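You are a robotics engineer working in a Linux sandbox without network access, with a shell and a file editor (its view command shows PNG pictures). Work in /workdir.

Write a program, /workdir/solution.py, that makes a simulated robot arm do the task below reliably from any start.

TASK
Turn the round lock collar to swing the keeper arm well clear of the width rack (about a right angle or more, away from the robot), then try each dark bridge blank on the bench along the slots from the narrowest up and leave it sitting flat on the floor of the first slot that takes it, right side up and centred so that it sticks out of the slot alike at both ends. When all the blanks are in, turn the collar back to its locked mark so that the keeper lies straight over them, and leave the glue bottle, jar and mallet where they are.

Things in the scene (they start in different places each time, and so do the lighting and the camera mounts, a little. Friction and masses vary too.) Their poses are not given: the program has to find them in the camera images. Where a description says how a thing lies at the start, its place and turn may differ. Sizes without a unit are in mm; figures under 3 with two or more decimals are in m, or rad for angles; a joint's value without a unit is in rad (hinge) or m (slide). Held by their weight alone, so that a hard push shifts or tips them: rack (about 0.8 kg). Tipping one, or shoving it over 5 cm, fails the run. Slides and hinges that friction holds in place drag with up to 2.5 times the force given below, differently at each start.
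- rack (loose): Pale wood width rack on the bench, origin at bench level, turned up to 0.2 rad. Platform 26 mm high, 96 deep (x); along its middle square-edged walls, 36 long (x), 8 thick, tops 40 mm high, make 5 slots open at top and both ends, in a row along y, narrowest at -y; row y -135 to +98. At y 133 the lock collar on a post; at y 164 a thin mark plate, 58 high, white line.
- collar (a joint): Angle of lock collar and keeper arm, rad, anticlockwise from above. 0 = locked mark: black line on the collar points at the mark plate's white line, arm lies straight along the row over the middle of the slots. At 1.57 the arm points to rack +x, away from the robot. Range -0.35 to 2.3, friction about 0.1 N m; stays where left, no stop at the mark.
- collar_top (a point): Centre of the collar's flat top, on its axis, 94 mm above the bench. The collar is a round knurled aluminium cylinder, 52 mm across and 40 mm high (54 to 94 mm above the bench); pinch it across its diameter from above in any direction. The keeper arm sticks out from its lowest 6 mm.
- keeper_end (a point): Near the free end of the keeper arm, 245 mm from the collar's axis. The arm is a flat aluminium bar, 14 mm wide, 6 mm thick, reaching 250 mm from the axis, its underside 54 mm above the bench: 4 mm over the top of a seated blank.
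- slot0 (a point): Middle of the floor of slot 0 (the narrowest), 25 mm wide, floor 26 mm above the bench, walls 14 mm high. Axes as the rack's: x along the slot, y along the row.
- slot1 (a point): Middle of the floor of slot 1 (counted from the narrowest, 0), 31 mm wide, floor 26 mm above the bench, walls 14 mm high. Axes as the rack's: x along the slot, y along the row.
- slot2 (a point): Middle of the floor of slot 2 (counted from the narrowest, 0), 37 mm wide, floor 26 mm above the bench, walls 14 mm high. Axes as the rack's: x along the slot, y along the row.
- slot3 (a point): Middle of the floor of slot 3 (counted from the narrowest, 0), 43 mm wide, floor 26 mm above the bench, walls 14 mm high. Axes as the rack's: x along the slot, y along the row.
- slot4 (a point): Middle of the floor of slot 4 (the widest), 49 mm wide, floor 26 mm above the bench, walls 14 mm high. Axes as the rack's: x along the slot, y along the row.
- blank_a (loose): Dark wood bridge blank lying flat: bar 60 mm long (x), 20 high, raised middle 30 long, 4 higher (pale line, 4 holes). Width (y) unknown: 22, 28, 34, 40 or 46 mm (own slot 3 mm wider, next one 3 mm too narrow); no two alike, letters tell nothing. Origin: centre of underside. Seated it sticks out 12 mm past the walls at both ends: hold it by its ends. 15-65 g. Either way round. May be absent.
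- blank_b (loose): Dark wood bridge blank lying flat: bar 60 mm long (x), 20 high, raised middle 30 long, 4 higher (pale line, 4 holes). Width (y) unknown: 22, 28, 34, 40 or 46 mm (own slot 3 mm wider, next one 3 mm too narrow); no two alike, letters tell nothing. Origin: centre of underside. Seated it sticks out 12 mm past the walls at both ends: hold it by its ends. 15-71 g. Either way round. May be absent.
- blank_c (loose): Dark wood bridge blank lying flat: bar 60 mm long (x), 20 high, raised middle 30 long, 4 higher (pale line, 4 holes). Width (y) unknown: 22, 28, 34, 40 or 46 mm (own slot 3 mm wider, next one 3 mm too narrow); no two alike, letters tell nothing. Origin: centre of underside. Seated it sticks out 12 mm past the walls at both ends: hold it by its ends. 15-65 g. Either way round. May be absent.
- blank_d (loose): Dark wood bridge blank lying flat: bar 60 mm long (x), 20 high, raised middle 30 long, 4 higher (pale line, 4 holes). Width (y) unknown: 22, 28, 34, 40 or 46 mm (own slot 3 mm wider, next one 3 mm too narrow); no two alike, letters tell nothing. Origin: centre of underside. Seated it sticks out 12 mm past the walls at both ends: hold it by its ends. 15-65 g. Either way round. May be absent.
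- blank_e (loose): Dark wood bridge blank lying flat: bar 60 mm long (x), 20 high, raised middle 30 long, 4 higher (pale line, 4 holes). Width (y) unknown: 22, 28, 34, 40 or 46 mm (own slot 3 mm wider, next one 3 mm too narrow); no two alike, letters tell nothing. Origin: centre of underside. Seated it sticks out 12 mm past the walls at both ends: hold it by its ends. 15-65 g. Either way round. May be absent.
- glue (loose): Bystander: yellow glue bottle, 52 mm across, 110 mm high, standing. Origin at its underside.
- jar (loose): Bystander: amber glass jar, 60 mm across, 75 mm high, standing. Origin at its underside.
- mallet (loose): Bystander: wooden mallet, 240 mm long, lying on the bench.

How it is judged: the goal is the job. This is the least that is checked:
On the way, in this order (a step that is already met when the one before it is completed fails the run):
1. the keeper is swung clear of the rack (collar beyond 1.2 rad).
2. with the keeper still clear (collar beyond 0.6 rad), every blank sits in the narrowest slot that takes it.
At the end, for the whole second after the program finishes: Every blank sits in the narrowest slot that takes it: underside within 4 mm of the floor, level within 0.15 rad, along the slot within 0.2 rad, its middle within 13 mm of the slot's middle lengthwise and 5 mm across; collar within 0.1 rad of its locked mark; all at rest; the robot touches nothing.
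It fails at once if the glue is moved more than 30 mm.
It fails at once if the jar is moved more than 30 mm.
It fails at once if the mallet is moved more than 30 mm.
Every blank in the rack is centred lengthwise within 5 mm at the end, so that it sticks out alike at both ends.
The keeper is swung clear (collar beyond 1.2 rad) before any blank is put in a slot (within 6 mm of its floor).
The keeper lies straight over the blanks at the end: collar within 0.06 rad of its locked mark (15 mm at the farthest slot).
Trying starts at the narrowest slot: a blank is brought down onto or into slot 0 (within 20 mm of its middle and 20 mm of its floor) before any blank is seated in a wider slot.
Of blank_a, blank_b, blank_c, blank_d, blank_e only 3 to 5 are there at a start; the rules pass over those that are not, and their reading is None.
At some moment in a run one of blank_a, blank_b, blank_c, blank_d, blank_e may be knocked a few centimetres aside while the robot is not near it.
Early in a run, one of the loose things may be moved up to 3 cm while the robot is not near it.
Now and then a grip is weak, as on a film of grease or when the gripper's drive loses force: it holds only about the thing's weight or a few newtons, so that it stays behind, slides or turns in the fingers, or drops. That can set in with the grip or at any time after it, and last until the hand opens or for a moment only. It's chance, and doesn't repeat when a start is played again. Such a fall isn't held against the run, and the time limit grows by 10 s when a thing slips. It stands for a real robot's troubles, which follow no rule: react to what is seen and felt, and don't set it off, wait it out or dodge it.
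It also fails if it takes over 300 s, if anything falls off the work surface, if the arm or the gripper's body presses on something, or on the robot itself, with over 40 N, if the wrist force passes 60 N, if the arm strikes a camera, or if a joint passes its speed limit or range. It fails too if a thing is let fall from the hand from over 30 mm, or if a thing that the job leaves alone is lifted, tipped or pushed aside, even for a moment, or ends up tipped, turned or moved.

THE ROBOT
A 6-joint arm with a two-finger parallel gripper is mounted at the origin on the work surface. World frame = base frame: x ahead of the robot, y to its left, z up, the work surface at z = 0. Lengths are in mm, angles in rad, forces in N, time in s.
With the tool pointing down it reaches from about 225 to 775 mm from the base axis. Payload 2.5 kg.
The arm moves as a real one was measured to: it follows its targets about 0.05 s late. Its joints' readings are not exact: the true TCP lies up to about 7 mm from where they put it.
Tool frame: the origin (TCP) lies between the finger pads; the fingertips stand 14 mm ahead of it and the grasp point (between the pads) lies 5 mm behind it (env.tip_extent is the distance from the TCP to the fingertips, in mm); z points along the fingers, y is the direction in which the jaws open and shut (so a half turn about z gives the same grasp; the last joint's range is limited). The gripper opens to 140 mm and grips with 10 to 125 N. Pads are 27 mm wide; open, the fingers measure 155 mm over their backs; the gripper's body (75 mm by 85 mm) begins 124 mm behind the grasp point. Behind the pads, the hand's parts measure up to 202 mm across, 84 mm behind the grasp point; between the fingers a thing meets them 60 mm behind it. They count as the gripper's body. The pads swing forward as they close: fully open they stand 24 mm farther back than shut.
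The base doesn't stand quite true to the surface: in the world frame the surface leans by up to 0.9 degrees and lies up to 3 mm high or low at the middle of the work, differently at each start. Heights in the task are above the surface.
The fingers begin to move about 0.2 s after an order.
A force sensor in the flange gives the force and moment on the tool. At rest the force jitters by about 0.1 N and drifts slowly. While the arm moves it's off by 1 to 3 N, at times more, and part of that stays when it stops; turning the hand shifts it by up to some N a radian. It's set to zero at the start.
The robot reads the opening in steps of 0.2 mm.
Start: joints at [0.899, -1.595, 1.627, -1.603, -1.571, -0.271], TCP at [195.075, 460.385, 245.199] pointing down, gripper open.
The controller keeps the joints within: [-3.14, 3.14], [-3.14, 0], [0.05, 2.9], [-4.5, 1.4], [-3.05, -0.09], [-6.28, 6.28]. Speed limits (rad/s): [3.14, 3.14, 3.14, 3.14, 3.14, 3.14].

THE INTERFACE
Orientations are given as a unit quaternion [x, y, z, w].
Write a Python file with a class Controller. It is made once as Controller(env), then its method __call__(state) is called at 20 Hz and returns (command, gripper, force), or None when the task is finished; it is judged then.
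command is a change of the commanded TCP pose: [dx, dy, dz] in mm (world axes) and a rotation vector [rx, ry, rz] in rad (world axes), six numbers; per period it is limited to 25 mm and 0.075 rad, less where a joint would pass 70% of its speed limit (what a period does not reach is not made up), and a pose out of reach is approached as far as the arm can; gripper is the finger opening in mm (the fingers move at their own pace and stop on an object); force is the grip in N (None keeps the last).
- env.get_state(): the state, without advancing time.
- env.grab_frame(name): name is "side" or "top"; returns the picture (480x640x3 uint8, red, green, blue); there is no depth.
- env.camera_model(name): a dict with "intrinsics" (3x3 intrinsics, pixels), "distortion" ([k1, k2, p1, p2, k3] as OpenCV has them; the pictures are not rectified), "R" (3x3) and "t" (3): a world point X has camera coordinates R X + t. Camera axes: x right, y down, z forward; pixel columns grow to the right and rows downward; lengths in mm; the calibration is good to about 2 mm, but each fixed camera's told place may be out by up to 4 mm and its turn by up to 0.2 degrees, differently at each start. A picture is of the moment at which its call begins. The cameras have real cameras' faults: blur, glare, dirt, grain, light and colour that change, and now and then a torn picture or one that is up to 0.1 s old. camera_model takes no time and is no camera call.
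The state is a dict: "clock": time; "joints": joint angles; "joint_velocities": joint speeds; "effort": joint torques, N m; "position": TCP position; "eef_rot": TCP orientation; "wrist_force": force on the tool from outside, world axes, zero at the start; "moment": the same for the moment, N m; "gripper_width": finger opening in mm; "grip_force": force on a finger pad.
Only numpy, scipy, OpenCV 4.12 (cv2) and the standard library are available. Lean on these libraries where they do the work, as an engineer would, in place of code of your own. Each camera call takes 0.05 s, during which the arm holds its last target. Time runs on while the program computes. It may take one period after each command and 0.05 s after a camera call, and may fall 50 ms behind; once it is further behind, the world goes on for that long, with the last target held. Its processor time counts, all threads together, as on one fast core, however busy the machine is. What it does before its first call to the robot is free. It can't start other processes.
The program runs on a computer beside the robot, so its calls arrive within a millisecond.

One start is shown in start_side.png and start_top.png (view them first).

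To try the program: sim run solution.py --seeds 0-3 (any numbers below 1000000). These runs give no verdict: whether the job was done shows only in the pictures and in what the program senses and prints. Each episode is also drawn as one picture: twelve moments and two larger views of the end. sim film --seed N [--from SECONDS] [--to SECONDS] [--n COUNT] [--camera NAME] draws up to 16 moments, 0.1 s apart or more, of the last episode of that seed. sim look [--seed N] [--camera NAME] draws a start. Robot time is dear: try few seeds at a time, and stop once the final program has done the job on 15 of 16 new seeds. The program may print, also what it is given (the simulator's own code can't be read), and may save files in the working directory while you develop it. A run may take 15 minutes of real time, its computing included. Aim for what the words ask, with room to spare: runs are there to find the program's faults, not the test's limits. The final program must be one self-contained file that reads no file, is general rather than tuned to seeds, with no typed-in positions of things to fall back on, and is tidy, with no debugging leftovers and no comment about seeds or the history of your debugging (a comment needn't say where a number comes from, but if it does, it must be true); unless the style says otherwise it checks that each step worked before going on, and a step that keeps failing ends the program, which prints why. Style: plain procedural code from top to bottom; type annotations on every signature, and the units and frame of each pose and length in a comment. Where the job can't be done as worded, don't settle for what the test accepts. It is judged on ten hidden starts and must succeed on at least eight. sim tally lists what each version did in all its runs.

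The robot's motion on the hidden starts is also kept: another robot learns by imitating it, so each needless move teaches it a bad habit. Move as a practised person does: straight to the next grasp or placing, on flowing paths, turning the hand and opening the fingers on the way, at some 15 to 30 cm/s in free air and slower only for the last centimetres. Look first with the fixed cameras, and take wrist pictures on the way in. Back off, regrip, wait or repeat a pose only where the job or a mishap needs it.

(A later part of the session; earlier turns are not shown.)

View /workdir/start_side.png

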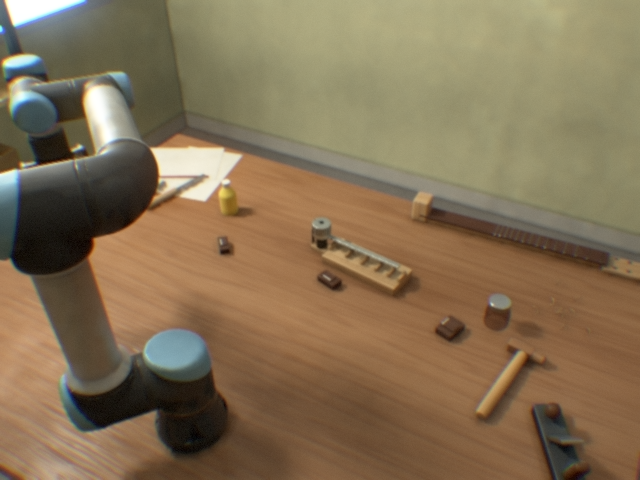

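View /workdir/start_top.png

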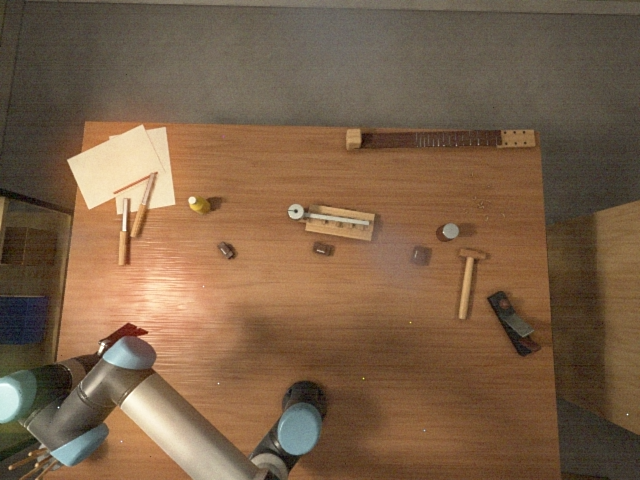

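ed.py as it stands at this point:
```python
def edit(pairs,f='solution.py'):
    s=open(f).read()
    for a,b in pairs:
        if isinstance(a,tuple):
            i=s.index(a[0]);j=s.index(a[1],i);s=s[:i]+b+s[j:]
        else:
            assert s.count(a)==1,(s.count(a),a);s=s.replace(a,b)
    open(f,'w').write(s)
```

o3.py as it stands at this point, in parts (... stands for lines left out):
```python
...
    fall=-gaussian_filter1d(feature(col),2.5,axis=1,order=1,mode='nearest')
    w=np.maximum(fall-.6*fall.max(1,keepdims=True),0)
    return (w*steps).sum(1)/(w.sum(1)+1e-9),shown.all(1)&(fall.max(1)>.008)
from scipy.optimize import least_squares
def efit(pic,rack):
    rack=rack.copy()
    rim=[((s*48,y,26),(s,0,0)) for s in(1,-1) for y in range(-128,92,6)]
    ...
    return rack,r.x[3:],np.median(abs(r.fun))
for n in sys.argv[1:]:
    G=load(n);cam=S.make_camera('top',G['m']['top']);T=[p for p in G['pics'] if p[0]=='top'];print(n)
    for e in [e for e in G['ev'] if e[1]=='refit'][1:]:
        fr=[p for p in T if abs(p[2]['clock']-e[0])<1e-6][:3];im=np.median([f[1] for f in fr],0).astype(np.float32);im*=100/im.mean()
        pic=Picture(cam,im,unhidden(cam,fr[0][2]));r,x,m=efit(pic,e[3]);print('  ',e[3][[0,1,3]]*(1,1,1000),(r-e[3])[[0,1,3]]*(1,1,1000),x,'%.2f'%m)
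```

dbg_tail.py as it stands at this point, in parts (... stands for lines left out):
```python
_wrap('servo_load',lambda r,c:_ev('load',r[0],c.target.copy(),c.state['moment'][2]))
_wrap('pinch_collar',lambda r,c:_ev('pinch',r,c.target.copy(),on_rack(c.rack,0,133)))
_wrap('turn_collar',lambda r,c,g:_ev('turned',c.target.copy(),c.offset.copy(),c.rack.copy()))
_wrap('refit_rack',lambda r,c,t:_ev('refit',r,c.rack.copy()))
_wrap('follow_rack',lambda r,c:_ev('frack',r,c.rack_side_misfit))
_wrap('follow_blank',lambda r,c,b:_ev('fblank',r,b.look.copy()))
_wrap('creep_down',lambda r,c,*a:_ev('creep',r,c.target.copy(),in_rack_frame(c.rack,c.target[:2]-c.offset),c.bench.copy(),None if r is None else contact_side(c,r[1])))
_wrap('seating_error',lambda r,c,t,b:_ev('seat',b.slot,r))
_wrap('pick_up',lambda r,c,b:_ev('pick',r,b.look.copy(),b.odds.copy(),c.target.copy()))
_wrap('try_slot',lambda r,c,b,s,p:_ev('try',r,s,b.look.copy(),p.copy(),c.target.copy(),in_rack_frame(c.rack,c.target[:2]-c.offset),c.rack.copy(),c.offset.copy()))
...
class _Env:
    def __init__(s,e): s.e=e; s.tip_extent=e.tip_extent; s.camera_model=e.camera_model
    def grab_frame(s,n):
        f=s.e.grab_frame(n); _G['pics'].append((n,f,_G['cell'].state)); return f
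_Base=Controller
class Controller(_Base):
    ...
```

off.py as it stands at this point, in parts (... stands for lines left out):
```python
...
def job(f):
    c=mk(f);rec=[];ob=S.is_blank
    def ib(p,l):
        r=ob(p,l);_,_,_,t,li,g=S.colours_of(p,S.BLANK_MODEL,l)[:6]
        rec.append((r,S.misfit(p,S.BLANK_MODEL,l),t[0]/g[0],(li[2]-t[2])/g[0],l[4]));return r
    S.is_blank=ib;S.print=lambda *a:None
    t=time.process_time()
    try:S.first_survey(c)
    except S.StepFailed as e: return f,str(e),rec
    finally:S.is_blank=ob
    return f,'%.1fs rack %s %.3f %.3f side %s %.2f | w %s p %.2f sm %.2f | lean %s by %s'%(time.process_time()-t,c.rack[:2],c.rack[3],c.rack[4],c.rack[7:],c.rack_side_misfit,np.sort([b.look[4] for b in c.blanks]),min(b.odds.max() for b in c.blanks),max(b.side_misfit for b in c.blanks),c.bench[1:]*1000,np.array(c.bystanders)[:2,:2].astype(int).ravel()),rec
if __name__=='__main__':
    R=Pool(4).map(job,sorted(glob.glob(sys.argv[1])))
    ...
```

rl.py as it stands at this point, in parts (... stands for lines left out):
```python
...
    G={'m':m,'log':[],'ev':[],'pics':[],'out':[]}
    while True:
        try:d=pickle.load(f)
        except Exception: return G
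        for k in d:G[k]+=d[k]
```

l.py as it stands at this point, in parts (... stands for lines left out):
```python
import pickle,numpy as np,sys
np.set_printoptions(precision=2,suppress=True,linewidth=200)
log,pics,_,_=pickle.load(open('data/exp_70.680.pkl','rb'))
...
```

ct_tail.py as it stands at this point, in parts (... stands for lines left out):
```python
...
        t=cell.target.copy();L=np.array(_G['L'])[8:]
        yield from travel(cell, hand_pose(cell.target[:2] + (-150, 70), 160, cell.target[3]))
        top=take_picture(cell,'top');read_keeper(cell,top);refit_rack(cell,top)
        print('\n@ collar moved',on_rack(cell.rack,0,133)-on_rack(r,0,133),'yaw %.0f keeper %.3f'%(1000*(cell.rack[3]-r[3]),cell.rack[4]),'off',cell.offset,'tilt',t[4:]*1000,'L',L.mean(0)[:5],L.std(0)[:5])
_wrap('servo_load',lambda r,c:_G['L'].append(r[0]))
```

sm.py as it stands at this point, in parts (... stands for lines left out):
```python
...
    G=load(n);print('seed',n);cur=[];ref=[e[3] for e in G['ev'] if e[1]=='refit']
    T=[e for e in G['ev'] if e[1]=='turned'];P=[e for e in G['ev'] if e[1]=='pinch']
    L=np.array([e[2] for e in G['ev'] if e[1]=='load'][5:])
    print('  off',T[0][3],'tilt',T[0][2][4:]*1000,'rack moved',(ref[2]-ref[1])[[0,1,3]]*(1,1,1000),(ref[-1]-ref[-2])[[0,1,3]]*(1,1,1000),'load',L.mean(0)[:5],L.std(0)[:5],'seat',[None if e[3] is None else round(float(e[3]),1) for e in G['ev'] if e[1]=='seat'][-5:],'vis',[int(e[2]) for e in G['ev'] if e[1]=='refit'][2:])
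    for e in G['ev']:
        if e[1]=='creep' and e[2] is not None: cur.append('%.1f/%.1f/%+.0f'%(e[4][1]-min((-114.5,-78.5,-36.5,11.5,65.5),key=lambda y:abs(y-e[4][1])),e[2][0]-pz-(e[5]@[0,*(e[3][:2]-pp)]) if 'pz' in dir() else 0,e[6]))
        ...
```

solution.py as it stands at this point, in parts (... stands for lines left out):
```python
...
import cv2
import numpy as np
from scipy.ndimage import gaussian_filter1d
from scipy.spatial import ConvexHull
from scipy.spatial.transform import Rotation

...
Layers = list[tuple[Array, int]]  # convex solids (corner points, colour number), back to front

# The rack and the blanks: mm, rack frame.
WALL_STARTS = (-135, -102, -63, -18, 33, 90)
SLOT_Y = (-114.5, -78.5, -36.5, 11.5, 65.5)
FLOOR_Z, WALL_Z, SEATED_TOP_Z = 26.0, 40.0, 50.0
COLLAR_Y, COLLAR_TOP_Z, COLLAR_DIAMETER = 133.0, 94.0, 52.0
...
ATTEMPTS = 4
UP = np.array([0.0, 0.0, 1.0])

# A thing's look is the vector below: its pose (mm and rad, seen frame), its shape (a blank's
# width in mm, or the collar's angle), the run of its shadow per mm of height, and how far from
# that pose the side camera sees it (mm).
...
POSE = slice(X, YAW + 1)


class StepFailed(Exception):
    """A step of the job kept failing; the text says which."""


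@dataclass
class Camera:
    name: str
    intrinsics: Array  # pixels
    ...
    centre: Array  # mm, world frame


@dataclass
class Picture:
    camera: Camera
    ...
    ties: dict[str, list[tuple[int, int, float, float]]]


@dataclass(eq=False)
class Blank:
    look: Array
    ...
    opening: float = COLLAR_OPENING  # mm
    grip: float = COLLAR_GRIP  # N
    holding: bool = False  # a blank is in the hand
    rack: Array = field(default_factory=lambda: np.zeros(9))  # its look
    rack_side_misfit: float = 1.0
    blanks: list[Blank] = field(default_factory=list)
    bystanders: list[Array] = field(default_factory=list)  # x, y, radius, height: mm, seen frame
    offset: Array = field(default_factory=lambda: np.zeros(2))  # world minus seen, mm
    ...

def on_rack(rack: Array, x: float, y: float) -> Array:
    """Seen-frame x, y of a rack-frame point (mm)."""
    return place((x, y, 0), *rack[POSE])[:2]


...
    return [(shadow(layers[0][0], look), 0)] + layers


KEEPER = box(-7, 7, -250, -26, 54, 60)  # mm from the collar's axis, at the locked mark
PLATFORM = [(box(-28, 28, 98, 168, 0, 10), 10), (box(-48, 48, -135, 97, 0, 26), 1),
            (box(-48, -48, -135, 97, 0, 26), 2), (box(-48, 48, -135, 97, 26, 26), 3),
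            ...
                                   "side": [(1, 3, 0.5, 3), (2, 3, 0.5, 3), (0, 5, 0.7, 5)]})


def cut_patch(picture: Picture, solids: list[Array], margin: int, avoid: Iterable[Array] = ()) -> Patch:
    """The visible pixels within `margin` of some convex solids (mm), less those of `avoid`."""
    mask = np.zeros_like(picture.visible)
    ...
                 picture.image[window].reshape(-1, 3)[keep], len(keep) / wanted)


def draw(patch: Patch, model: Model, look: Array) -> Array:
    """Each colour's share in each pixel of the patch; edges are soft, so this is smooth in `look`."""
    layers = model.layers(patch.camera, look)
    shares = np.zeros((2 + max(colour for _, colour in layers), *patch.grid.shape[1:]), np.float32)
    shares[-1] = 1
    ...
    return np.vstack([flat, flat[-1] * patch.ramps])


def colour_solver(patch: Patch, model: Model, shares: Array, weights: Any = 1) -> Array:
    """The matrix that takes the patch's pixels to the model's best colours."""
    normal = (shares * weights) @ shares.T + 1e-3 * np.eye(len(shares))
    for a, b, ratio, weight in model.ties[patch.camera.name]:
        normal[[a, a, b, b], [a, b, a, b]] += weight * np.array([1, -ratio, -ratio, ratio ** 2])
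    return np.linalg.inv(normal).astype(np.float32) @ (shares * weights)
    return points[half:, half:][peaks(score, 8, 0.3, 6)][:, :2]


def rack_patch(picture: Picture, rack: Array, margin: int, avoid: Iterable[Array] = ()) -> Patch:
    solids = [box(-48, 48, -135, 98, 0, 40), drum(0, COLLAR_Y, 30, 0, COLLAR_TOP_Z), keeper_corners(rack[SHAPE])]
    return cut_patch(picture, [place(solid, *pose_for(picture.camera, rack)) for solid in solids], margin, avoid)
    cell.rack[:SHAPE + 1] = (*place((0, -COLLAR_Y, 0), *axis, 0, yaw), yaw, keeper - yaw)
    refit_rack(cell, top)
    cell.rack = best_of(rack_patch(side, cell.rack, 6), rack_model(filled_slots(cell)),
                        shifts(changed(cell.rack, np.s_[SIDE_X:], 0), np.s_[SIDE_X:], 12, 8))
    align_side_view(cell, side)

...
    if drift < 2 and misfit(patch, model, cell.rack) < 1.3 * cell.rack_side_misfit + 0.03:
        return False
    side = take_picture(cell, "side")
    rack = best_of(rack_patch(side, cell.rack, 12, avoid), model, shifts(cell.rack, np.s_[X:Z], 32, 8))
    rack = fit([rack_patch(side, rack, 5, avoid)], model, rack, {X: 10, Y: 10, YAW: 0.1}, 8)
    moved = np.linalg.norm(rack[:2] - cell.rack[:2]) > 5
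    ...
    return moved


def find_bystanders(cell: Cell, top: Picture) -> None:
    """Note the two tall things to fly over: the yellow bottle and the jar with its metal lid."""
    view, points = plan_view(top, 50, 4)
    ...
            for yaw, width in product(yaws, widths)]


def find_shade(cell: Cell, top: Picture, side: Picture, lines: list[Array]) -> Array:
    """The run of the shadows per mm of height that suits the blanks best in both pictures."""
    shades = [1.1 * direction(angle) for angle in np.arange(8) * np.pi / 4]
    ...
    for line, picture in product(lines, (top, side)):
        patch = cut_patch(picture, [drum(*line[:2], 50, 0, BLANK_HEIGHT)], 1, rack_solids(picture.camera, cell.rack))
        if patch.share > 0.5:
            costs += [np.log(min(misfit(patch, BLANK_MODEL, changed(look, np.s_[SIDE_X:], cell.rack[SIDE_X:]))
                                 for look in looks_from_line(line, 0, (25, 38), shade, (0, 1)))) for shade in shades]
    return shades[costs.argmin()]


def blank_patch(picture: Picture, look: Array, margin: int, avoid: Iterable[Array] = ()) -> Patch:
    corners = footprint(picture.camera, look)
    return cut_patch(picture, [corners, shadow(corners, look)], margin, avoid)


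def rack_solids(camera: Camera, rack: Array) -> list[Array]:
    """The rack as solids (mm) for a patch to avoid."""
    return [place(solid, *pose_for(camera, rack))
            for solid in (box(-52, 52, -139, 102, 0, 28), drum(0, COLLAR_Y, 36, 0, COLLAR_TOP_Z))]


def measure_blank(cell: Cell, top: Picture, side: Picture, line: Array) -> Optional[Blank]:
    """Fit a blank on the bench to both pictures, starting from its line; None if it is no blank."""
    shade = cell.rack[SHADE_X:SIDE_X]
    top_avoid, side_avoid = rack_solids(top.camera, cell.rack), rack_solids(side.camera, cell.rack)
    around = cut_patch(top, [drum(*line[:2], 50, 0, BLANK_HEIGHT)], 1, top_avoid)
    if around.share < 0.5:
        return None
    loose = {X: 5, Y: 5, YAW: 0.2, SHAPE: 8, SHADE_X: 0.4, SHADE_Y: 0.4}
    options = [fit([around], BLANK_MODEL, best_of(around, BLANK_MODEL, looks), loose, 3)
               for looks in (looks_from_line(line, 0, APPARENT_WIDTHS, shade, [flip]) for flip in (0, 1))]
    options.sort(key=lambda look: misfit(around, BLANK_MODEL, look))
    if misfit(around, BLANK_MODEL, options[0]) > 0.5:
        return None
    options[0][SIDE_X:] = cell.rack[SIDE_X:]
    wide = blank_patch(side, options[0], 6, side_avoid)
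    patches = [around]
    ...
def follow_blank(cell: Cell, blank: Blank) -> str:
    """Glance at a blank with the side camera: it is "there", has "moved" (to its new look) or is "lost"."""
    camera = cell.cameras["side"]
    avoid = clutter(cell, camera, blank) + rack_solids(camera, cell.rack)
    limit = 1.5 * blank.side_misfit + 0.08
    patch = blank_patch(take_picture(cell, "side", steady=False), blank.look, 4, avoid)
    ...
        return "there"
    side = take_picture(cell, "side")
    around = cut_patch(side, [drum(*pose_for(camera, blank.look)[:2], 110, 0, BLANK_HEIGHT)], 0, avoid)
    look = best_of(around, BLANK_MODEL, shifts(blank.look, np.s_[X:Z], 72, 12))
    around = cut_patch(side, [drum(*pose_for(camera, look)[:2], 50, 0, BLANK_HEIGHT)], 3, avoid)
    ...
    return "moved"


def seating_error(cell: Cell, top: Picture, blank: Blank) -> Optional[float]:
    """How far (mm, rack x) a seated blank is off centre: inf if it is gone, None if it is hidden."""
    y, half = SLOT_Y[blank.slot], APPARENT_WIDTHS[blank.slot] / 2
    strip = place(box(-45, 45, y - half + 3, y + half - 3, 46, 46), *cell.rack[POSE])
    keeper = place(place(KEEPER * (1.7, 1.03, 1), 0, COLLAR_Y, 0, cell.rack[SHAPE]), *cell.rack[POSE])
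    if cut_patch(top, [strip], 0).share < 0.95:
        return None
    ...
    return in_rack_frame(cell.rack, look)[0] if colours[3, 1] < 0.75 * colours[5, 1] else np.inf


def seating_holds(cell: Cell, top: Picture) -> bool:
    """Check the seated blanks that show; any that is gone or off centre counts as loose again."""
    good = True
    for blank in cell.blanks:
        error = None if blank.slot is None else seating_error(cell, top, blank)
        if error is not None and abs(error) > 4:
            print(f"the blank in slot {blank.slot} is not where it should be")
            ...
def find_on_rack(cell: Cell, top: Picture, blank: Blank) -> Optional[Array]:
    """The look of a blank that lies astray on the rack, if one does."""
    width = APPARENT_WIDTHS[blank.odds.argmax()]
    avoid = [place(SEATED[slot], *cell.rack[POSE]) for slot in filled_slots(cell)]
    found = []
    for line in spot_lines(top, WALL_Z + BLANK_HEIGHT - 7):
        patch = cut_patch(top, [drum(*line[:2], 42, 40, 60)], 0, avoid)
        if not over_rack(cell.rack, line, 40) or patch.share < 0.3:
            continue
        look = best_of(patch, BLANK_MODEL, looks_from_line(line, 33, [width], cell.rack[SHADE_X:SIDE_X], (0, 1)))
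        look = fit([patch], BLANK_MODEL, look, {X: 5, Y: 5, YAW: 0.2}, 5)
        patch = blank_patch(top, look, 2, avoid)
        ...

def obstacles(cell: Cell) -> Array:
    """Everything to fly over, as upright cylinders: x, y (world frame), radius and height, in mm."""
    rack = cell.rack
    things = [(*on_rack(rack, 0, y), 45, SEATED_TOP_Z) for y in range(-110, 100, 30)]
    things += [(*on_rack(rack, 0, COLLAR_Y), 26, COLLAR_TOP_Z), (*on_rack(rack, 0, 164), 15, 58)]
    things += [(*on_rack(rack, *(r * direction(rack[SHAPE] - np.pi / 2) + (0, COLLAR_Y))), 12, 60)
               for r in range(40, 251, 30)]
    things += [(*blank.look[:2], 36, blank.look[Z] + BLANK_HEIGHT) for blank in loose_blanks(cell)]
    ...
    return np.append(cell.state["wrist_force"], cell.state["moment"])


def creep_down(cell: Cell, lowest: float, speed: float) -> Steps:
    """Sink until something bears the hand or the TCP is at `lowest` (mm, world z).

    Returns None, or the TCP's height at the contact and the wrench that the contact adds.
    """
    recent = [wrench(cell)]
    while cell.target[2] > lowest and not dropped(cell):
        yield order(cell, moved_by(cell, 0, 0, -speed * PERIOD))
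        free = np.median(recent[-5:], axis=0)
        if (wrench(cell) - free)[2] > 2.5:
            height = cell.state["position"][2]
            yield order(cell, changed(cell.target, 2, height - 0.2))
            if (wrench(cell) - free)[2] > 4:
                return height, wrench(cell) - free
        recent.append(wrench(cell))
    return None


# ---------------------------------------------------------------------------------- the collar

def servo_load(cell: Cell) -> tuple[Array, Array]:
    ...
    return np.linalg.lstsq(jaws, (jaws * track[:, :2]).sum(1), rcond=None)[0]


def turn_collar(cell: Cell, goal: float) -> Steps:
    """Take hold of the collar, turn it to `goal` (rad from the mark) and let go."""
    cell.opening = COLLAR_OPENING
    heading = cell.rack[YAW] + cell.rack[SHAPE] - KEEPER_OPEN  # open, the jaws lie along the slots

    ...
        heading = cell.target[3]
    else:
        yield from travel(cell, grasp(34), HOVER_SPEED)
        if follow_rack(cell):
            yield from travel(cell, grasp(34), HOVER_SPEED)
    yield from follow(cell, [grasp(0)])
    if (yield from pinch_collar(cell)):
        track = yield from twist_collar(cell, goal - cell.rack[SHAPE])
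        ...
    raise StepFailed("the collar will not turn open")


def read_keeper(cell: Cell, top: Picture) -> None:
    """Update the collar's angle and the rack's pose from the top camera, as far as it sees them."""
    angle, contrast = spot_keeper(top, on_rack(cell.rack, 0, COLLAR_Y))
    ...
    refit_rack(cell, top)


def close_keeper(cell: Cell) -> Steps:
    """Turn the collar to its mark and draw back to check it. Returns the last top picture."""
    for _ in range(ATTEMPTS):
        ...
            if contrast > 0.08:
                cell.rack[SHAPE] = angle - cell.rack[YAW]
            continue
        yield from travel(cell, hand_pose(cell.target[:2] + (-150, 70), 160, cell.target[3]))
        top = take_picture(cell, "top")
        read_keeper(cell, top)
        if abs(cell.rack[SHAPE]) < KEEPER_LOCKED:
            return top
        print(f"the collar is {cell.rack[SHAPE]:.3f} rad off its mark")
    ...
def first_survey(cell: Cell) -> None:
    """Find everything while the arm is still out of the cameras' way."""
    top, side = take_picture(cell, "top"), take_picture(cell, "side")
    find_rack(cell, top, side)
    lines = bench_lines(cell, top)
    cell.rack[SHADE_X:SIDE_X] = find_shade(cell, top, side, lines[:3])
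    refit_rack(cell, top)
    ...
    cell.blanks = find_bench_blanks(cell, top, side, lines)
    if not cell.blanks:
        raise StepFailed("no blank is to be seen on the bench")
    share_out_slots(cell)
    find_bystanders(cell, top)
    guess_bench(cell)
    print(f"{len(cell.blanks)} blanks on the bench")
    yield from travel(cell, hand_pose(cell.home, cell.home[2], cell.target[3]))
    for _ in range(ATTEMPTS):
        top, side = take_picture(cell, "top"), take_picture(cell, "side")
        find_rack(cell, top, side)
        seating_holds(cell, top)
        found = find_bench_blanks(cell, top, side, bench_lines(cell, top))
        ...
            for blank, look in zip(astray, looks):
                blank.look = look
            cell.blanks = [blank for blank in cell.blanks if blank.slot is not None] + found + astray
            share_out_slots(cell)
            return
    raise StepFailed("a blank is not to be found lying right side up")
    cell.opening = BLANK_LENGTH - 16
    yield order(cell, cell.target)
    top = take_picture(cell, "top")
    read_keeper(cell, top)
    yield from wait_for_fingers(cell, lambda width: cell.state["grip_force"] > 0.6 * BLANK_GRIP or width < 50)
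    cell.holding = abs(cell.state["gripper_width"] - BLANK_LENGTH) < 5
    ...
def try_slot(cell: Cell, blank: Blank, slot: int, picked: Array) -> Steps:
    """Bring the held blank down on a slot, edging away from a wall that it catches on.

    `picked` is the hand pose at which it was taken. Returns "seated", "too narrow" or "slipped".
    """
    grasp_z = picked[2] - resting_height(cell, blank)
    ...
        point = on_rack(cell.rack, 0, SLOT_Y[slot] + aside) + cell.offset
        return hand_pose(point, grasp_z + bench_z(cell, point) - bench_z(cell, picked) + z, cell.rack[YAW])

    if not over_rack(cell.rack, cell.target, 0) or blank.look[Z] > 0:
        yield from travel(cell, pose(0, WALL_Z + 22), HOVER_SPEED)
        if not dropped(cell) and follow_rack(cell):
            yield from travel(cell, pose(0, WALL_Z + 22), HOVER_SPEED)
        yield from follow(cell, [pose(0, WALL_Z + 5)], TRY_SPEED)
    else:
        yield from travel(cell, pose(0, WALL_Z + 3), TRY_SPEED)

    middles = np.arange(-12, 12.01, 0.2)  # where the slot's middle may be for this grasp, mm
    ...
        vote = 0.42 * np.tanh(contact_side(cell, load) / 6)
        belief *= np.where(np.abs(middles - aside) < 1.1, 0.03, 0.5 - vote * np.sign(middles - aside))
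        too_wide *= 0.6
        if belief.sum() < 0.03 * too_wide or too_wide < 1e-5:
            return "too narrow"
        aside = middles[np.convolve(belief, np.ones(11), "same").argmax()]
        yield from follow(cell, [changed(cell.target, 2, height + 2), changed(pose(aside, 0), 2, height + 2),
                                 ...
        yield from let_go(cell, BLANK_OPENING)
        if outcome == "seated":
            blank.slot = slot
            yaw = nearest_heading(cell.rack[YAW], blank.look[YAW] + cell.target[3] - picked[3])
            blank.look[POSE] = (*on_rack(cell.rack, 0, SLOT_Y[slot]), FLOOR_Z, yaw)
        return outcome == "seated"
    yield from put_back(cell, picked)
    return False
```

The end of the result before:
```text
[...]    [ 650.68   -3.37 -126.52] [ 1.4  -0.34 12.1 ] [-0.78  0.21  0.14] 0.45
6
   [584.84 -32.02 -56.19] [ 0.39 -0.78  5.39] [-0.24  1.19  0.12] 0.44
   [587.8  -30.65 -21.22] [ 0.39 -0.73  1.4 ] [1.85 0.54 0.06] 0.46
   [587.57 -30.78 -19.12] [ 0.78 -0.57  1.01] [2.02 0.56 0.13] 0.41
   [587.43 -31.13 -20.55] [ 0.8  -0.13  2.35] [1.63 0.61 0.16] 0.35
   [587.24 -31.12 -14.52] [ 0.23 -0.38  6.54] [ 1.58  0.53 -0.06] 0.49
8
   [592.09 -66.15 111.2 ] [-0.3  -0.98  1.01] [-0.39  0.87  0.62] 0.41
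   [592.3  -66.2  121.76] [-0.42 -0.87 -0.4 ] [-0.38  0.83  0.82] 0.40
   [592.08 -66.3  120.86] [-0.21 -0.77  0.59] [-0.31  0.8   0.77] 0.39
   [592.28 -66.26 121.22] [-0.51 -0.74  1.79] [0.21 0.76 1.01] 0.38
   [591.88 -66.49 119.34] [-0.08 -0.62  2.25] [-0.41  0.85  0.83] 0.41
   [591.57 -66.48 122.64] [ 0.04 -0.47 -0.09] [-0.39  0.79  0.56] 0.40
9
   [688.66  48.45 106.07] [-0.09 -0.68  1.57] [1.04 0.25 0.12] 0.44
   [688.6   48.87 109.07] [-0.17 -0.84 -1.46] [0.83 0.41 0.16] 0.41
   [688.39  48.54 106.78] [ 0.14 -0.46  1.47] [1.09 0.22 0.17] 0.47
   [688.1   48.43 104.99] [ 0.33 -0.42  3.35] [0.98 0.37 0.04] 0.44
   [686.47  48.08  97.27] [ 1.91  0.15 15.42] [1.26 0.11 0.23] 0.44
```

```bash
cd /workdir; python3 - <<'E'
from ed import edit
edit([
("from scipy.spatial import ConvexHull","from scipy.optimize import least_squares\nfrom scipy.spatial import ConvexHull"),
("WALL_STARTS = (-135, -102, -63, -18, 33, 90)\n",""),
(("# A thing's look is","class StepFailed"),'''# A blank's look is the vector below: its pose (mm and rad, seen frame), its width (mm), the run of
# its shadow per mm of height, and how far from that pose the side camera sees it (mm).
X, Y, Z, YAW, WIDTH, SHADE_X, SHADE_Y, SIDE_X, SIDE_Y = range(9)
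XY, POSE, SHADE, SIDE = slice(X, Z), slice(X, WIDTH), slice(SHADE_X, SIDE_X), slice(SIDE_X, None)


'''),
(("@dataclass\nclass Model","@dataclass(eq=False)"),""),
("""    rack: Array = field(default_factory=lambda: np.zeros(9))  # its look
    rack_side_misfit: float = 1.0
""","""    rack: Array = field(default_factory=lambda: np.zeros(4))  # x, y, z, yaw: mm and rad, seen frame
    collar: float = 0.0  # rad from the locked mark
    rack_view: Optional[Picture] = None  # side picture from when the rack's pose was last measured
    shade: Array = field(default_factory=lambda: np.zeros(2))  # run of the shadows per mm of height
    side_shift: Array = field(default_factory=lambda: np.zeros(2))  # side camera minus top camera, mm
"""),
(("KEEPER = box(","def cut_patch"),'''# A tie (a, b, ratio, weight) draws colour a toward ratio times colour b.
COLOUR_TIES = {"top": [(1, 3, 0.7, 15), (2, 3, 0.7, 15), (0, 5, 0.65, 5)],
               "side": [(1, 3, 0.5, 3), (2, 3, 0.5, 3), (0, 5, 0.7, 5)]}


'''),
(("def rack_patch","def find_bystanders"),'''def find_edges(top: Picture, points: Array, normals: Array, feature: Callable[[Array], Array],
               reach: float) -> tuple[Array, Array]:
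    """How far along each normal (mm) the feature falls most steeply, and whether that edge shows."""
    steps = np.arange(-reach, reach + 0.1, 0.5)
    colours, shown = sample(top, points[:, None] + steps[:, None] * normals[:, None])
    fall = -gaussian_filter1d(feature(colours), 2.5, axis=1, order=1, mode="nearest")
    weights = np.maximum(fall - 0.6 * fall.max(1, keepdims=True), 0)
    return weights @ steps / (weights.sum(1) + 1e-9), shown.all(1) & (fall.max(1) > 0.006)


def paleness(colours: Array) -> Array:
    return np.log(colours[..., 1] + colours[..., 2] + 10)


def solve_robustly(rows: Array, values: Array) -> Array:
    """Least squares that pays little heed to residuals well over a millimetre."""
    return least_squares(lambda x: rows @ x - values, np.zeros(rows.shape[1]), lambda _: rows,
                         loss="cauchy", f_scale=0.7, x_scale="jac", ftol=1e-4).x


def measure_rack(cell: Cell, top: Picture) -> bool:
    """Refine the rack's pose from the rims of its platform and collar, if enough of them shows."""
    rim = [((48 * s, y, FLOOR_Z), (s, 0, 0)) for s in (1, -1) for y in range(-128, 92, 6)]
    rim += [((x * s, -135, FLOOR_Z), (0, -1, 0)) for s in (1, -1) for x in range(24, 44, 2)]
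    rim += [((x * s, 98, FLOOR_Z), (0, 1, 0)) for s in (1, -1) for x in range(34, 44)]
    rim += [(out * COLLAR_DIAMETER / 2 + (0, COLLAR_Y, COLLAR_TOP_Z), out) for out in np.vstack([CIRCLE] * 2)]
    points, normals = np.array(rim, float).transpose(1, 0, 2)
    turning = points[:, 0] * normals[:, 1] - points[:, 1] * normals[:, 0]
    near_rim = points[:, 0] == -48  # its side face shows too, so it may seem to lie farther out
    rows = np.column_stack([normals[:, :2], turning, near_rim, points[:, 2] == FLOOR_Z, points[:, 2] > FLOOR_Z])
    rack = cell.rack.copy()
    for _ in range(3):
        misses, shown = find_edges(top, place(points, *rack), place(normals, 0, 0, 0, rack[YAW]), paleness, 7)
        if shown.mean() < 0.5 or min(np.sum(shown & (normals[:, 1] * s > 0.7)) for s in (1, -1)) < 8:
            return False
        dx, dy, turn, *_ = solve_robustly(np.vstack([rows[shown], 0.3 * np.eye(6)]), np.append(misses[shown], [0] * 6))
        rack[XY], rack[YAW] = on_rack(rack, dx, dy), rack[YAW] + turn
    cell.rack = rack
    return True


def measure_collar(cell: Cell, top: Picture) -> bool:
    """Read the collar's angle from the keeper's two edges, if they show."""
    axis = on_rack(cell.rack, 0, COLLAR_Y)
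    angle, contrast = spot_keeper(top, axis)
    radii, sides = np.array(list(product(range(60, 245, 5), (1, -1))), float).T
    points = place(np.column_stack([7 * sides, -radii, 0 * radii]), *axis, 60, angle)
    misses, shown = find_edges(top, points, place(np.outer(sides, (1, 0, 0)), 0, 0, 0, angle), greyness, 6)
    if contrast < 0.12 or shown.sum() < 20:
        return False
    turn, _ = solve_robustly(np.column_stack([radii * sides, sides ** 2])[shown], misses[shown])
    cell.collar = angle + turn - cell.rack[YAW]
    return True


def find_rack(cell: Cell, top: Picture) -> None:
    """Find the rack afresh: the disc that has a keeper, then the platform that goes with it."""
    sightings = [(spot_keeper(top, axis)[1], axis) for axis in spot_discs(top, COLLAR_TOP_Z, COLLAR_DIAMETER / 2)]
    contrast, axis = max(sightings, key=lambda sighting: sighting[0], default=(0, None))
    if contrast < 0.08:
        raise StepFailed("the collar and its keeper are not to be seen")
    yaws = np.arange(-0.6, 0.6, 0.01)
    rim = [(sign * x, y, FLOOR_Z) for x in (42, 54) for sign in (-1, 1) for y in range(-260, -40, 8)]
    inside, outside = np.split(paleness(sample(top, np.array([place(rim, *axis, 0, yaw) for yaw in yaws]))[0]), 2, 1)
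    yaw = yaws[np.clip(inside - outside, -0.2, 0.2).mean(1).argmax()]
    cell.rack = np.append(place((0, -COLLAR_Y, 0), *axis, 0, yaw), yaw)
    if not (measure_rack(cell, top) and measure_collar(cell, top)):
        raise StepFailed("the rack's edges are not to be seen")


def rack_has_moved(cell: Cell) -> bool:
    """Glance with the side camera: does the platform match its last picture better elsewhere?"""
    xs, ys = np.arange(-100, 100, 2.0), np.arange(-185, 145, 2.0)
    points = place(np.stack(np.broadcast_arrays(xs[None], ys[:, None], FLOOR_Z), -1), *cell.rack)
    (old, old_shown), (new, new_shown) = (
        sample(picture, points) for picture in (cell.rack_view, take_picture(cell, "side", steady=False)))
    old, new = (cv2.GaussianBlur(image, (0, 0), 1) - cv2.GaussianBlur(image, (0, 0), 4)
                for image in (paleness(old), paleness(new)))
    shown = cv2.erode(old_shown & new_shown, np.ones((9, 9)))
    reach = 20  # pixels of 2 mm
    if shown[reach:-reach, reach:-reach].mean() < 0.3:
        return False
    score = cv2.matchTemplate(new * shown, (old * shown)[reach:-reach, reach:-reach], cv2.TM_CCORR)
    return score.max() > 1.25 * score[reach - 1:reach + 2, reach - 1:reach + 2].max()


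def filled_slots(cell: Cell) -> list[int]:
    return [blank.slot for blank in cell.blanks if blank.slot is not None]


def loose_blanks(cell: Cell) -> list[Blank]:
    return [blank for blank in cell.blanks if blank.slot is None]


def footprint(camera: Camera, look: Array, margin: float = 0.0) -> Array:
    """Corners (mm) of a blank as this camera sees it, grown by `margin`."""
    x, y = BLANK_LENGTH / 2 + margin, look[WIDTH] / 2 + margin
    return place(box(-x, x, -y, y, 0, BLANK_HEIGHT), *pose_for(camera, look))


'''),
(("def find_shade","def blank_patch"),'''def find_shade_and_shift(cell: Cell, top: Picture, side: Picture, lines: list[Array]) -> None:
    """Find from a few blanks how the two cameras disagree and which way the shadows fall."""
    def cost(picture: Picture, shade: Array, shift: Array) -> float:
        return sum(np.log(min(misfit(patch, changed(look, SIDE, shift))
                              for look in looks_from_line(line, 0, (25, 38), shade, (0, 1))))
                   for line, patch in zip(lines, patches[picture.camera.name]) if patch.share > 0.5)

    patches = {picture.camera.name: [cut_patch(picture, [drum(*line[:2], 54, 0, BLANK_HEIGHT)], 1, rack_solids(cell))
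                                     for line in lines] for picture in (top, side)}
    steps = (-12.0, -4.0, 4.0, 12.0)
    cell.side_shift = min(map(np.array, product(steps, steps)), key=lambda shift: cost(side, np.zeros(2), shift))
    cell.shade = min((1.1 * direction(angle) for angle in np.arange(8) * np.pi / 4),
                     key=lambda shade: cost(top, shade, cell.side_shift) + cost(side, shade, cell.side_shift))


'''),
(("def rack_solids","def measure_blank"),'''def rack_solids(cell: Cell) -> list[Array]:
    """The rack as solids (mm, seen frame) for a patch to avoid."""
    return [place(solid, *cell.rack) for solid in (box(-54, 54, -141, 104, 0, 28), drum(0, COLLAR_Y, 38, 0, COLLAR_TOP_Z))]


'''),
("""    shade = cell.rack[SHADE_X:SIDE_X]
    top_avoid, side_avoid = rack_solids(top.camera, cell.rack), rack_solids(side.camera, cell.rack)
""","    avoid = rack_solids(cell)\n"),
("APPARENT_WIDTHS, shade, [flip])","APPARENT_WIDTHS, cell.shade, [flip])"),
("options[0][SIDE_X:] = cell.rack[SIDE_X:]","options[0][SIDE] = cell.side_shift"),
("clutter(cell, camera, blank) + rack_solids(camera, cell.rack)","rack_solids(cell) + [footprint(camera, other.look, 6) for other in loose_blanks(cell) if other is not blank]"),
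(("def seating_error","def seating_holds"),'''def seating_error(cell: Cell, top: Picture, slot: int) -> Optional[float]:
    """How far (mm, rack x) the blank in a slot is off centre: inf if it is gone, None if it is hidden.

    This goes by the blank's far end, where its dark top meets the pale platform.
    """
    ys = SLOT_Y[slot] + np.linspace(-0.3, 0.3, 7) * APPARENT_WIDTHS[slot]
    ends = np.array([[(x, y, FLOOR_Z + 20) for y in ys] for x in (BLANK_LENGTH / 2, -20, 20, 38)])
    colours, shown = sample(top, place(ends, *cell.rack))
    if not shown.all():
        return None
    outward = place([(1, 0, 0)] * len(ys), 0, 0, 0, cell.rack[YAW])
    misses, found = find_edges(top, place(ends[0], *cell.rack), outward, lambda colours: -paleness(colours), 9)
    _, near, far, beyond = np.median(paleness(colours), axis=1)
    return float(np.median(misses)) if found.sum() > 3 and max(near, far) < beyond - 0.1 else np.inf


'''),
("seating_error(cell, top, blank)","seating_error(cell, top, blank.slot)"),
("avoid = [place(SEATED[slot], *cell.rack[POSE]) for slot in filled_slots(cell)]","avoid = [place(box(-31, 31, -half, half, FLOOR_Z, SEATED_TOP_Z) + (0, SLOT_Y[slot], 0), *cell.rack)\n             for slot in filled_slots(cell) for half in [APPARENT_WIDTHS[slot] / 2]]"),
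("cell.rack[SHADE_X:SIDE_X], (0, 1)","cell.shade, (0, 1)"),
("    rack = cell.rack\n    things","    rack = cell.rack\n    things"),
("direction(rack[SHAPE] - np.pi / 2)","direction(cell.collar - np.pi / 2)"),
(("def creep_down","# ------"),'''def creep_down(cell: Cell, lowest: float, speed: float) -> Steps:
    """Sink until something bears the hand or the TCP is at `lowest` (mm, world z).

    Returns None, or the TCP's height at the contact and the wrench that the contact adds.
    """
    recent = [wrench(cell)]
    while cell.target[2] > lowest and not dropped(cell):
        yield order(cell, moved_by(cell, 0, 0, -speed * PERIOD))
        free = np.median(recent[-5:], axis=0)
        if (wrench(cell) - free)[2] > 2.5 or wrench(cell)[2] > 12:
            height = cell.state["position"][2]
            yield order(cell, cell.target)
            if (wrench(cell) - free)[2] > 4 or wrench(cell)[2] > 12:
                return height, wrench(cell) - free
        recent.append(wrench(cell))
    return None


'''),
("""        if follow_rack(cell):
            yield from travel(cell, grasp(34), HOVER_SPEED)
""","""        if (yield from follow_rack(cell)):
            yield from travel(cell, grasp(34), HOVER_SPEED)
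"""),
("""        if not dropped(cell) and follow_rack(cell):""","""        if not dropped(cell) and (yield from follow_rack(cell)):"""),
("def turn_collar",'''def draw_back(cell: Cell) -> Steps:
    """Clear the top camera's view of the rack and measure it afresh. Returns the picture."""
    point = on_rack(cell.rack, 0, COLLAR_Y) + (-160, 70)
    yield from travel(cell, hand_pose(point, 150, cell.target[3]))
    top = take_picture(cell, "top")
    find_rack(cell, top)
    return top


def follow_rack(cell: Cell) -> Steps:
    """While the rack is still empty, check on the way in that it lies where it did. True if not."""
    if filled_slots(cell) or cell.rack_view is None or not rack_has_moved(cell):
        return False
    print("the rack has been moved")
    yield from brake(cell)
    yield from draw_back(cell)
    return True


def turn_collar'''),
(("def read_keeper","def close_keeper"),""),
("""        yield from travel(cell, hand_pose(cell.target[:2] + (-150, 70), 160, cell.target[3]))
        top = take_picture(cell, "top")
        read_keeper(cell, top)
""","        top = yield from draw_back(cell)\n"),
("""    find_rack(cell, top, side)
    lines = bench_lines(cell, top)
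    cell.rack[SHADE_X:SIDE_X] = find_shade(cell, top, side, lines[:3])
    refit_rack(cell, top)
    align_side_view(cell, side)
""","""    find_rack(cell, top)
    cell.rack_view = side
    lines = bench_lines(cell, top)
    find_shade_and_shift(cell, top, side, lines[:3])
"""),
("    share_out_slots(cell)\n    find_by","    cell.side_shift = np.median([blank.look[SIDE] for blank in cell.blanks], axis=0)\n    share_out_slots(cell)\n    find_by"),
("        find_rack(cell, top, side)\n","        find_rack(cell, top)\n        cell.rack_view = side\n"),
("    read_keeper(cell, top)\n","    if measure_rack(cell, top):\n        measure_collar(cell, top)\n"),
("""            yaw = nearest_heading(cell.rack[YAW], blank.look[YAW] + cell.target[3] - picked[3])
            blank.look[POSE] = (*on_rack(cell.rack, 0, SLOT_Y[slot]), FLOOR_Z, yaw)
""","""            blank.look[POSE] = (*on_rack(cell.rack, 0, SLOT_Y[slot]), FLOOR_Z, cell.rack[YAW])
"""),
("""        if belief.sum() < 0.03 * too_wide or too_wide < 1e-5:
            return "too narrow\"""","""        if belief.sum() < 0.03 * too_wide or too_wide < 1e-5:
            yield from follow(cell, [changed(cell.target, 2, height + 1)], TRY_SPEED)
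            return "too narrow\""""),
("        yield from travel(cell, pose(0, WALL_Z + 3), TRY_SPEED)","        yield from travel(cell, pose(0, WALL_Z + 3 + 6 * crowded), TRY_SPEED)"),
("        yield from follow(cell, [pose(0, WALL_Z + 5)], TRY_SPEED)","        yield from follow(cell, [pose(0, WALL_Z + 5 + 6 * crowded)], TRY_SPEED)"),
("    if not over_rack(cell.rack, cell.target, 0) or","    # A blank two sizes too wide may come to rest on a seated neighbour, 6 mm above the walls.\n    crowded = blank.odds.argmax() > slot + 1 and any(abs(other - slot) == 1 for other in filled_slots(cell))\n    if not over_rack(cell.rack, cell.target, 0) or"),
])
s=open('solution.py').read()
for a,b in [("cell.rack[SHAPE]","cell.collar"),("cell.rack[SIDE_X:]","cell.side_shift"),("SHAPE","WIDTH"),("np.s_[SIDE_X:]","SIDE"),("np.s_[X:Z]","XY"),("[SIDE_X:]","[SIDE]"),
 (", BLANK_MODEL",""),("model: Model, ",""),(", model,",","),("model.layers(patch.camera, look)","blank_layers(patch.camera, look)"),("model.ties[","COLOUR_TIES["),("top_avoid","avoid"),("side_avoid","avoid"),("*rack[POSE]","*rack")]:
    s=s.replace(a,b)
open('solution.py','w').write(s)
edit([("_wrap('refit_rack',lambda r,c,t:_ev('refit',r,c.rack.copy()))","_wrap('measure_rack',lambda r,c,t:_ev('refit',r,c.rack.copy()))\n_wrap('measure_collar',lambda r,c,t:_ev('collar',r,c.collar))"),("c.rack_side_misfit","0"),("'seat',b.slot","'seat',b"),
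("_G['pics'].append((n,f,_G['cell'].state))","_G['pics'].append((n,cv2.imencode('.png',f[100:400,100:600],[cv2.IMWRITE_PNG_COMPRESSION,0])[1] if 0 else f[100:400,100:600].copy(),_G['cell'].state))")],'dbg_tail.py')
edit([("        except Exception: return G","        except Exception:\n            G['pics']=[(n,np.pad(f,((100,80),(100,40),(0,0)),'edge') if len(f)<480 else f,s) for n,f,s in G['pics']];return G"),("import pickle","import pickle,numpy as np")],'rl.py')
edit([("c.rack[4],c.rack[7:],c.rack_side_misfit","c.collar,c.side_shift,0"),(",S.BLANK_MODEL,l)[:6]",",l)[:6]"),("S.misfit(p,S.BLANK_MODEL,l)","S.misfit(p,l)")],'off.py')
edit([("""        yield from travel(cell, hand_pose(cell.target[:2] + (-150, 70), 160, cell.target[3]))
        top=take_picture(cell,'top');read_keeper(cell,top);refit_rack(cell,top)""","        yield from draw_back(cell)"),("cell.rack[4]","cell.collar")],'ct_tail.py')
edit([("ref[2]-ref[1]","ref[1]-ref[0]"),("=='refit'][2:]","=='refit'][1:]")],'sm.py')
E
export OMP_NUM_THREADS=1 OPENBLAS_NUM_THREADS=1; python3 off.py 'data/s*.pkl'
cat solution.py dbg_tail.py ct_tail.py > dbg.py; sim run dbg.py --seeds 7 | grep -E '@|seed.*: (ran|stop)|rror'; mv runs/k_* runs/r7.pkl; python3 - <<'E'
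from rl import load
import numpy as np
np.set_printoptions(precision=2,suppress=True,linewidth=220)
G=load(7);S={round(s['clock'],3):s for s,_,_ in G['log']}
E=[e for e in G['ev'] if e[1]=='load']
for e in E[::3]:
    s=S[round(e[0],3)];print('%.2f'%e[0],e[2][:5],'Mw',e[2][3:5]+.33*np.array([e[2][1],-e[2][0]]),e[3][:4],e[3][4:]*1000,s['wrist_force'],s['moment'])
E
```

```text
s0 2.9s rack [682.  -98.3] -0.200 -0.053 side [-8.3 -2.5] 0.00 | w [20.9 25.9 33.4 36.1 42.1] p 1.00 sm 0.05 | lean [-1.5  6.9] by [ 712  400  667 -404]
s1 2.9s rack [634.7  63.6] 0.177 0.185 side [ -1.5 -11.3] 0.00 | w [19.2 27.4 32.4 35.6 42.3] p 1.00 sm 0.06 | lean [-1.9 -0.1] by [ 708  404  631 -362]
s10 1.8s rack [ 680.7 -106.4] -0.147 0.009 side [-1.8  6.5] 0.00 | w [32.6 40.  43.5] p 1.00 sm 0.07 | lean [-1.9  5.5] by [ 712  412  622 -398]
s11 3.0s rack [ 560.2 -118.8] -0.185 -0.106 side [3.5 1.4] 0.00 | w [22.1 25.3 29.7 37.2 42.9] p 1.00 sm 0.06 | lean [ 0.1 -2.8] by [ 452 -488  667 -401]
s2 2.6s rack [653.7  82.7] -0.168 0.025 side [-0.1  5.5] 0.00 | w [21.3 27.4 33.  40.3 43.2] p 1.00 sm 0.10 | lean [0.3 6.9] by [ 712  352  601 -386]
s3 3.0s rack [563.2  80.8] 0.040 0.099 side [-5.5 -2.7] 0.00 | w [22.5 28.5 32.5 37.9 44.2] p 1.00 sm 0.11 | lean [ 2.2 -1.4] by [ 632  356  655 -392]
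s4 2.4s rack [648.5  -4.6] -0.174 0.148 side [0.1 2.8] 0.00 | w [20.8 27.3 34.7 37.7 41.7] p 1.00 sm 0.08 | lean [-1.8 -3.2] by [ 600  384  649 -368]
s5 2.4s rack [695.8  -7. ] -0.092 -0.060 side [ 0.6 -0.5] 0.00 | w [20.6 27.  32.6 39.1 44.3] p 1.00 sm 0.20 | lean [1.1 9.4] by [ 624  416  652 -356]
s6 2.4s rack [585.3 -32.8] -0.051 0.181 side [9.  5.2] 0.00 | w [19.9 26.9 31.4] p 1.00 sm 0.06 | lean [0.  4.6] by [ 620  428  676 -380]
s7 2.4s rack [673.9  -0.3] -0.110 0.028 side [-0.   6.6] 0.00 | w [19.  27.5 33.6 40.7] p 0.94 sm 0.04 | lean [0.2 7.7] by [ 672  316  667 -386]
s8 2.1s rack [591.9 -67.1] 0.112 -0.142 side [-4.7 -5.2] 0.00 | w [25.6 31.8 38.5 43.1] p 0.99 sm 0.05 | lean [-0.8 -3.5] by [ 664  352  604 -383]
s9 2.4s rack [688.5  47.8] 0.108 0.077 side [-11.3   3.6] 0.00 | w [28.1 30.2 40.4] p 0.97 sm 0.05 | lean [-1.9 -7. ] by [ 632  376  685 -416]
accepted worst [0.17 0.17 0.18 0.22 0.25] [0.78 0.78 0.78 0.86 0.88] [0.24 0.58 0.58 0.59 0.61]
[]
seed 7: ran (17.07 s, 0.78 s of it while the program computed)
    @ collar moved [-0.23  0.04] yaw 6 keeper 1.659 off [ 6.44 -1.37] tilt [-4.73 -5.99] L [-1.67 -1.66 19.3  -0.38 -0.73] [1.05 1.19 0.79 0.39 0.29]
    @ collar moved [-2.71  1.4 ] yaw -245 keeper 0.239 off [ 6.44 -1.37] tilt [22.67  8.62] L [-1.72 -2.14 21.08  0.61  0.1 ] [1.79 0.67 0.73 0.39 0.27]
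Traceback (most recent call last):
  File "<stdin>", line 4, in <module>
  File "/workdir/rl.py", line 10, in load
    for k in d:G[k]+=d[k]
               ~^^^
KeyError: 'L'
```

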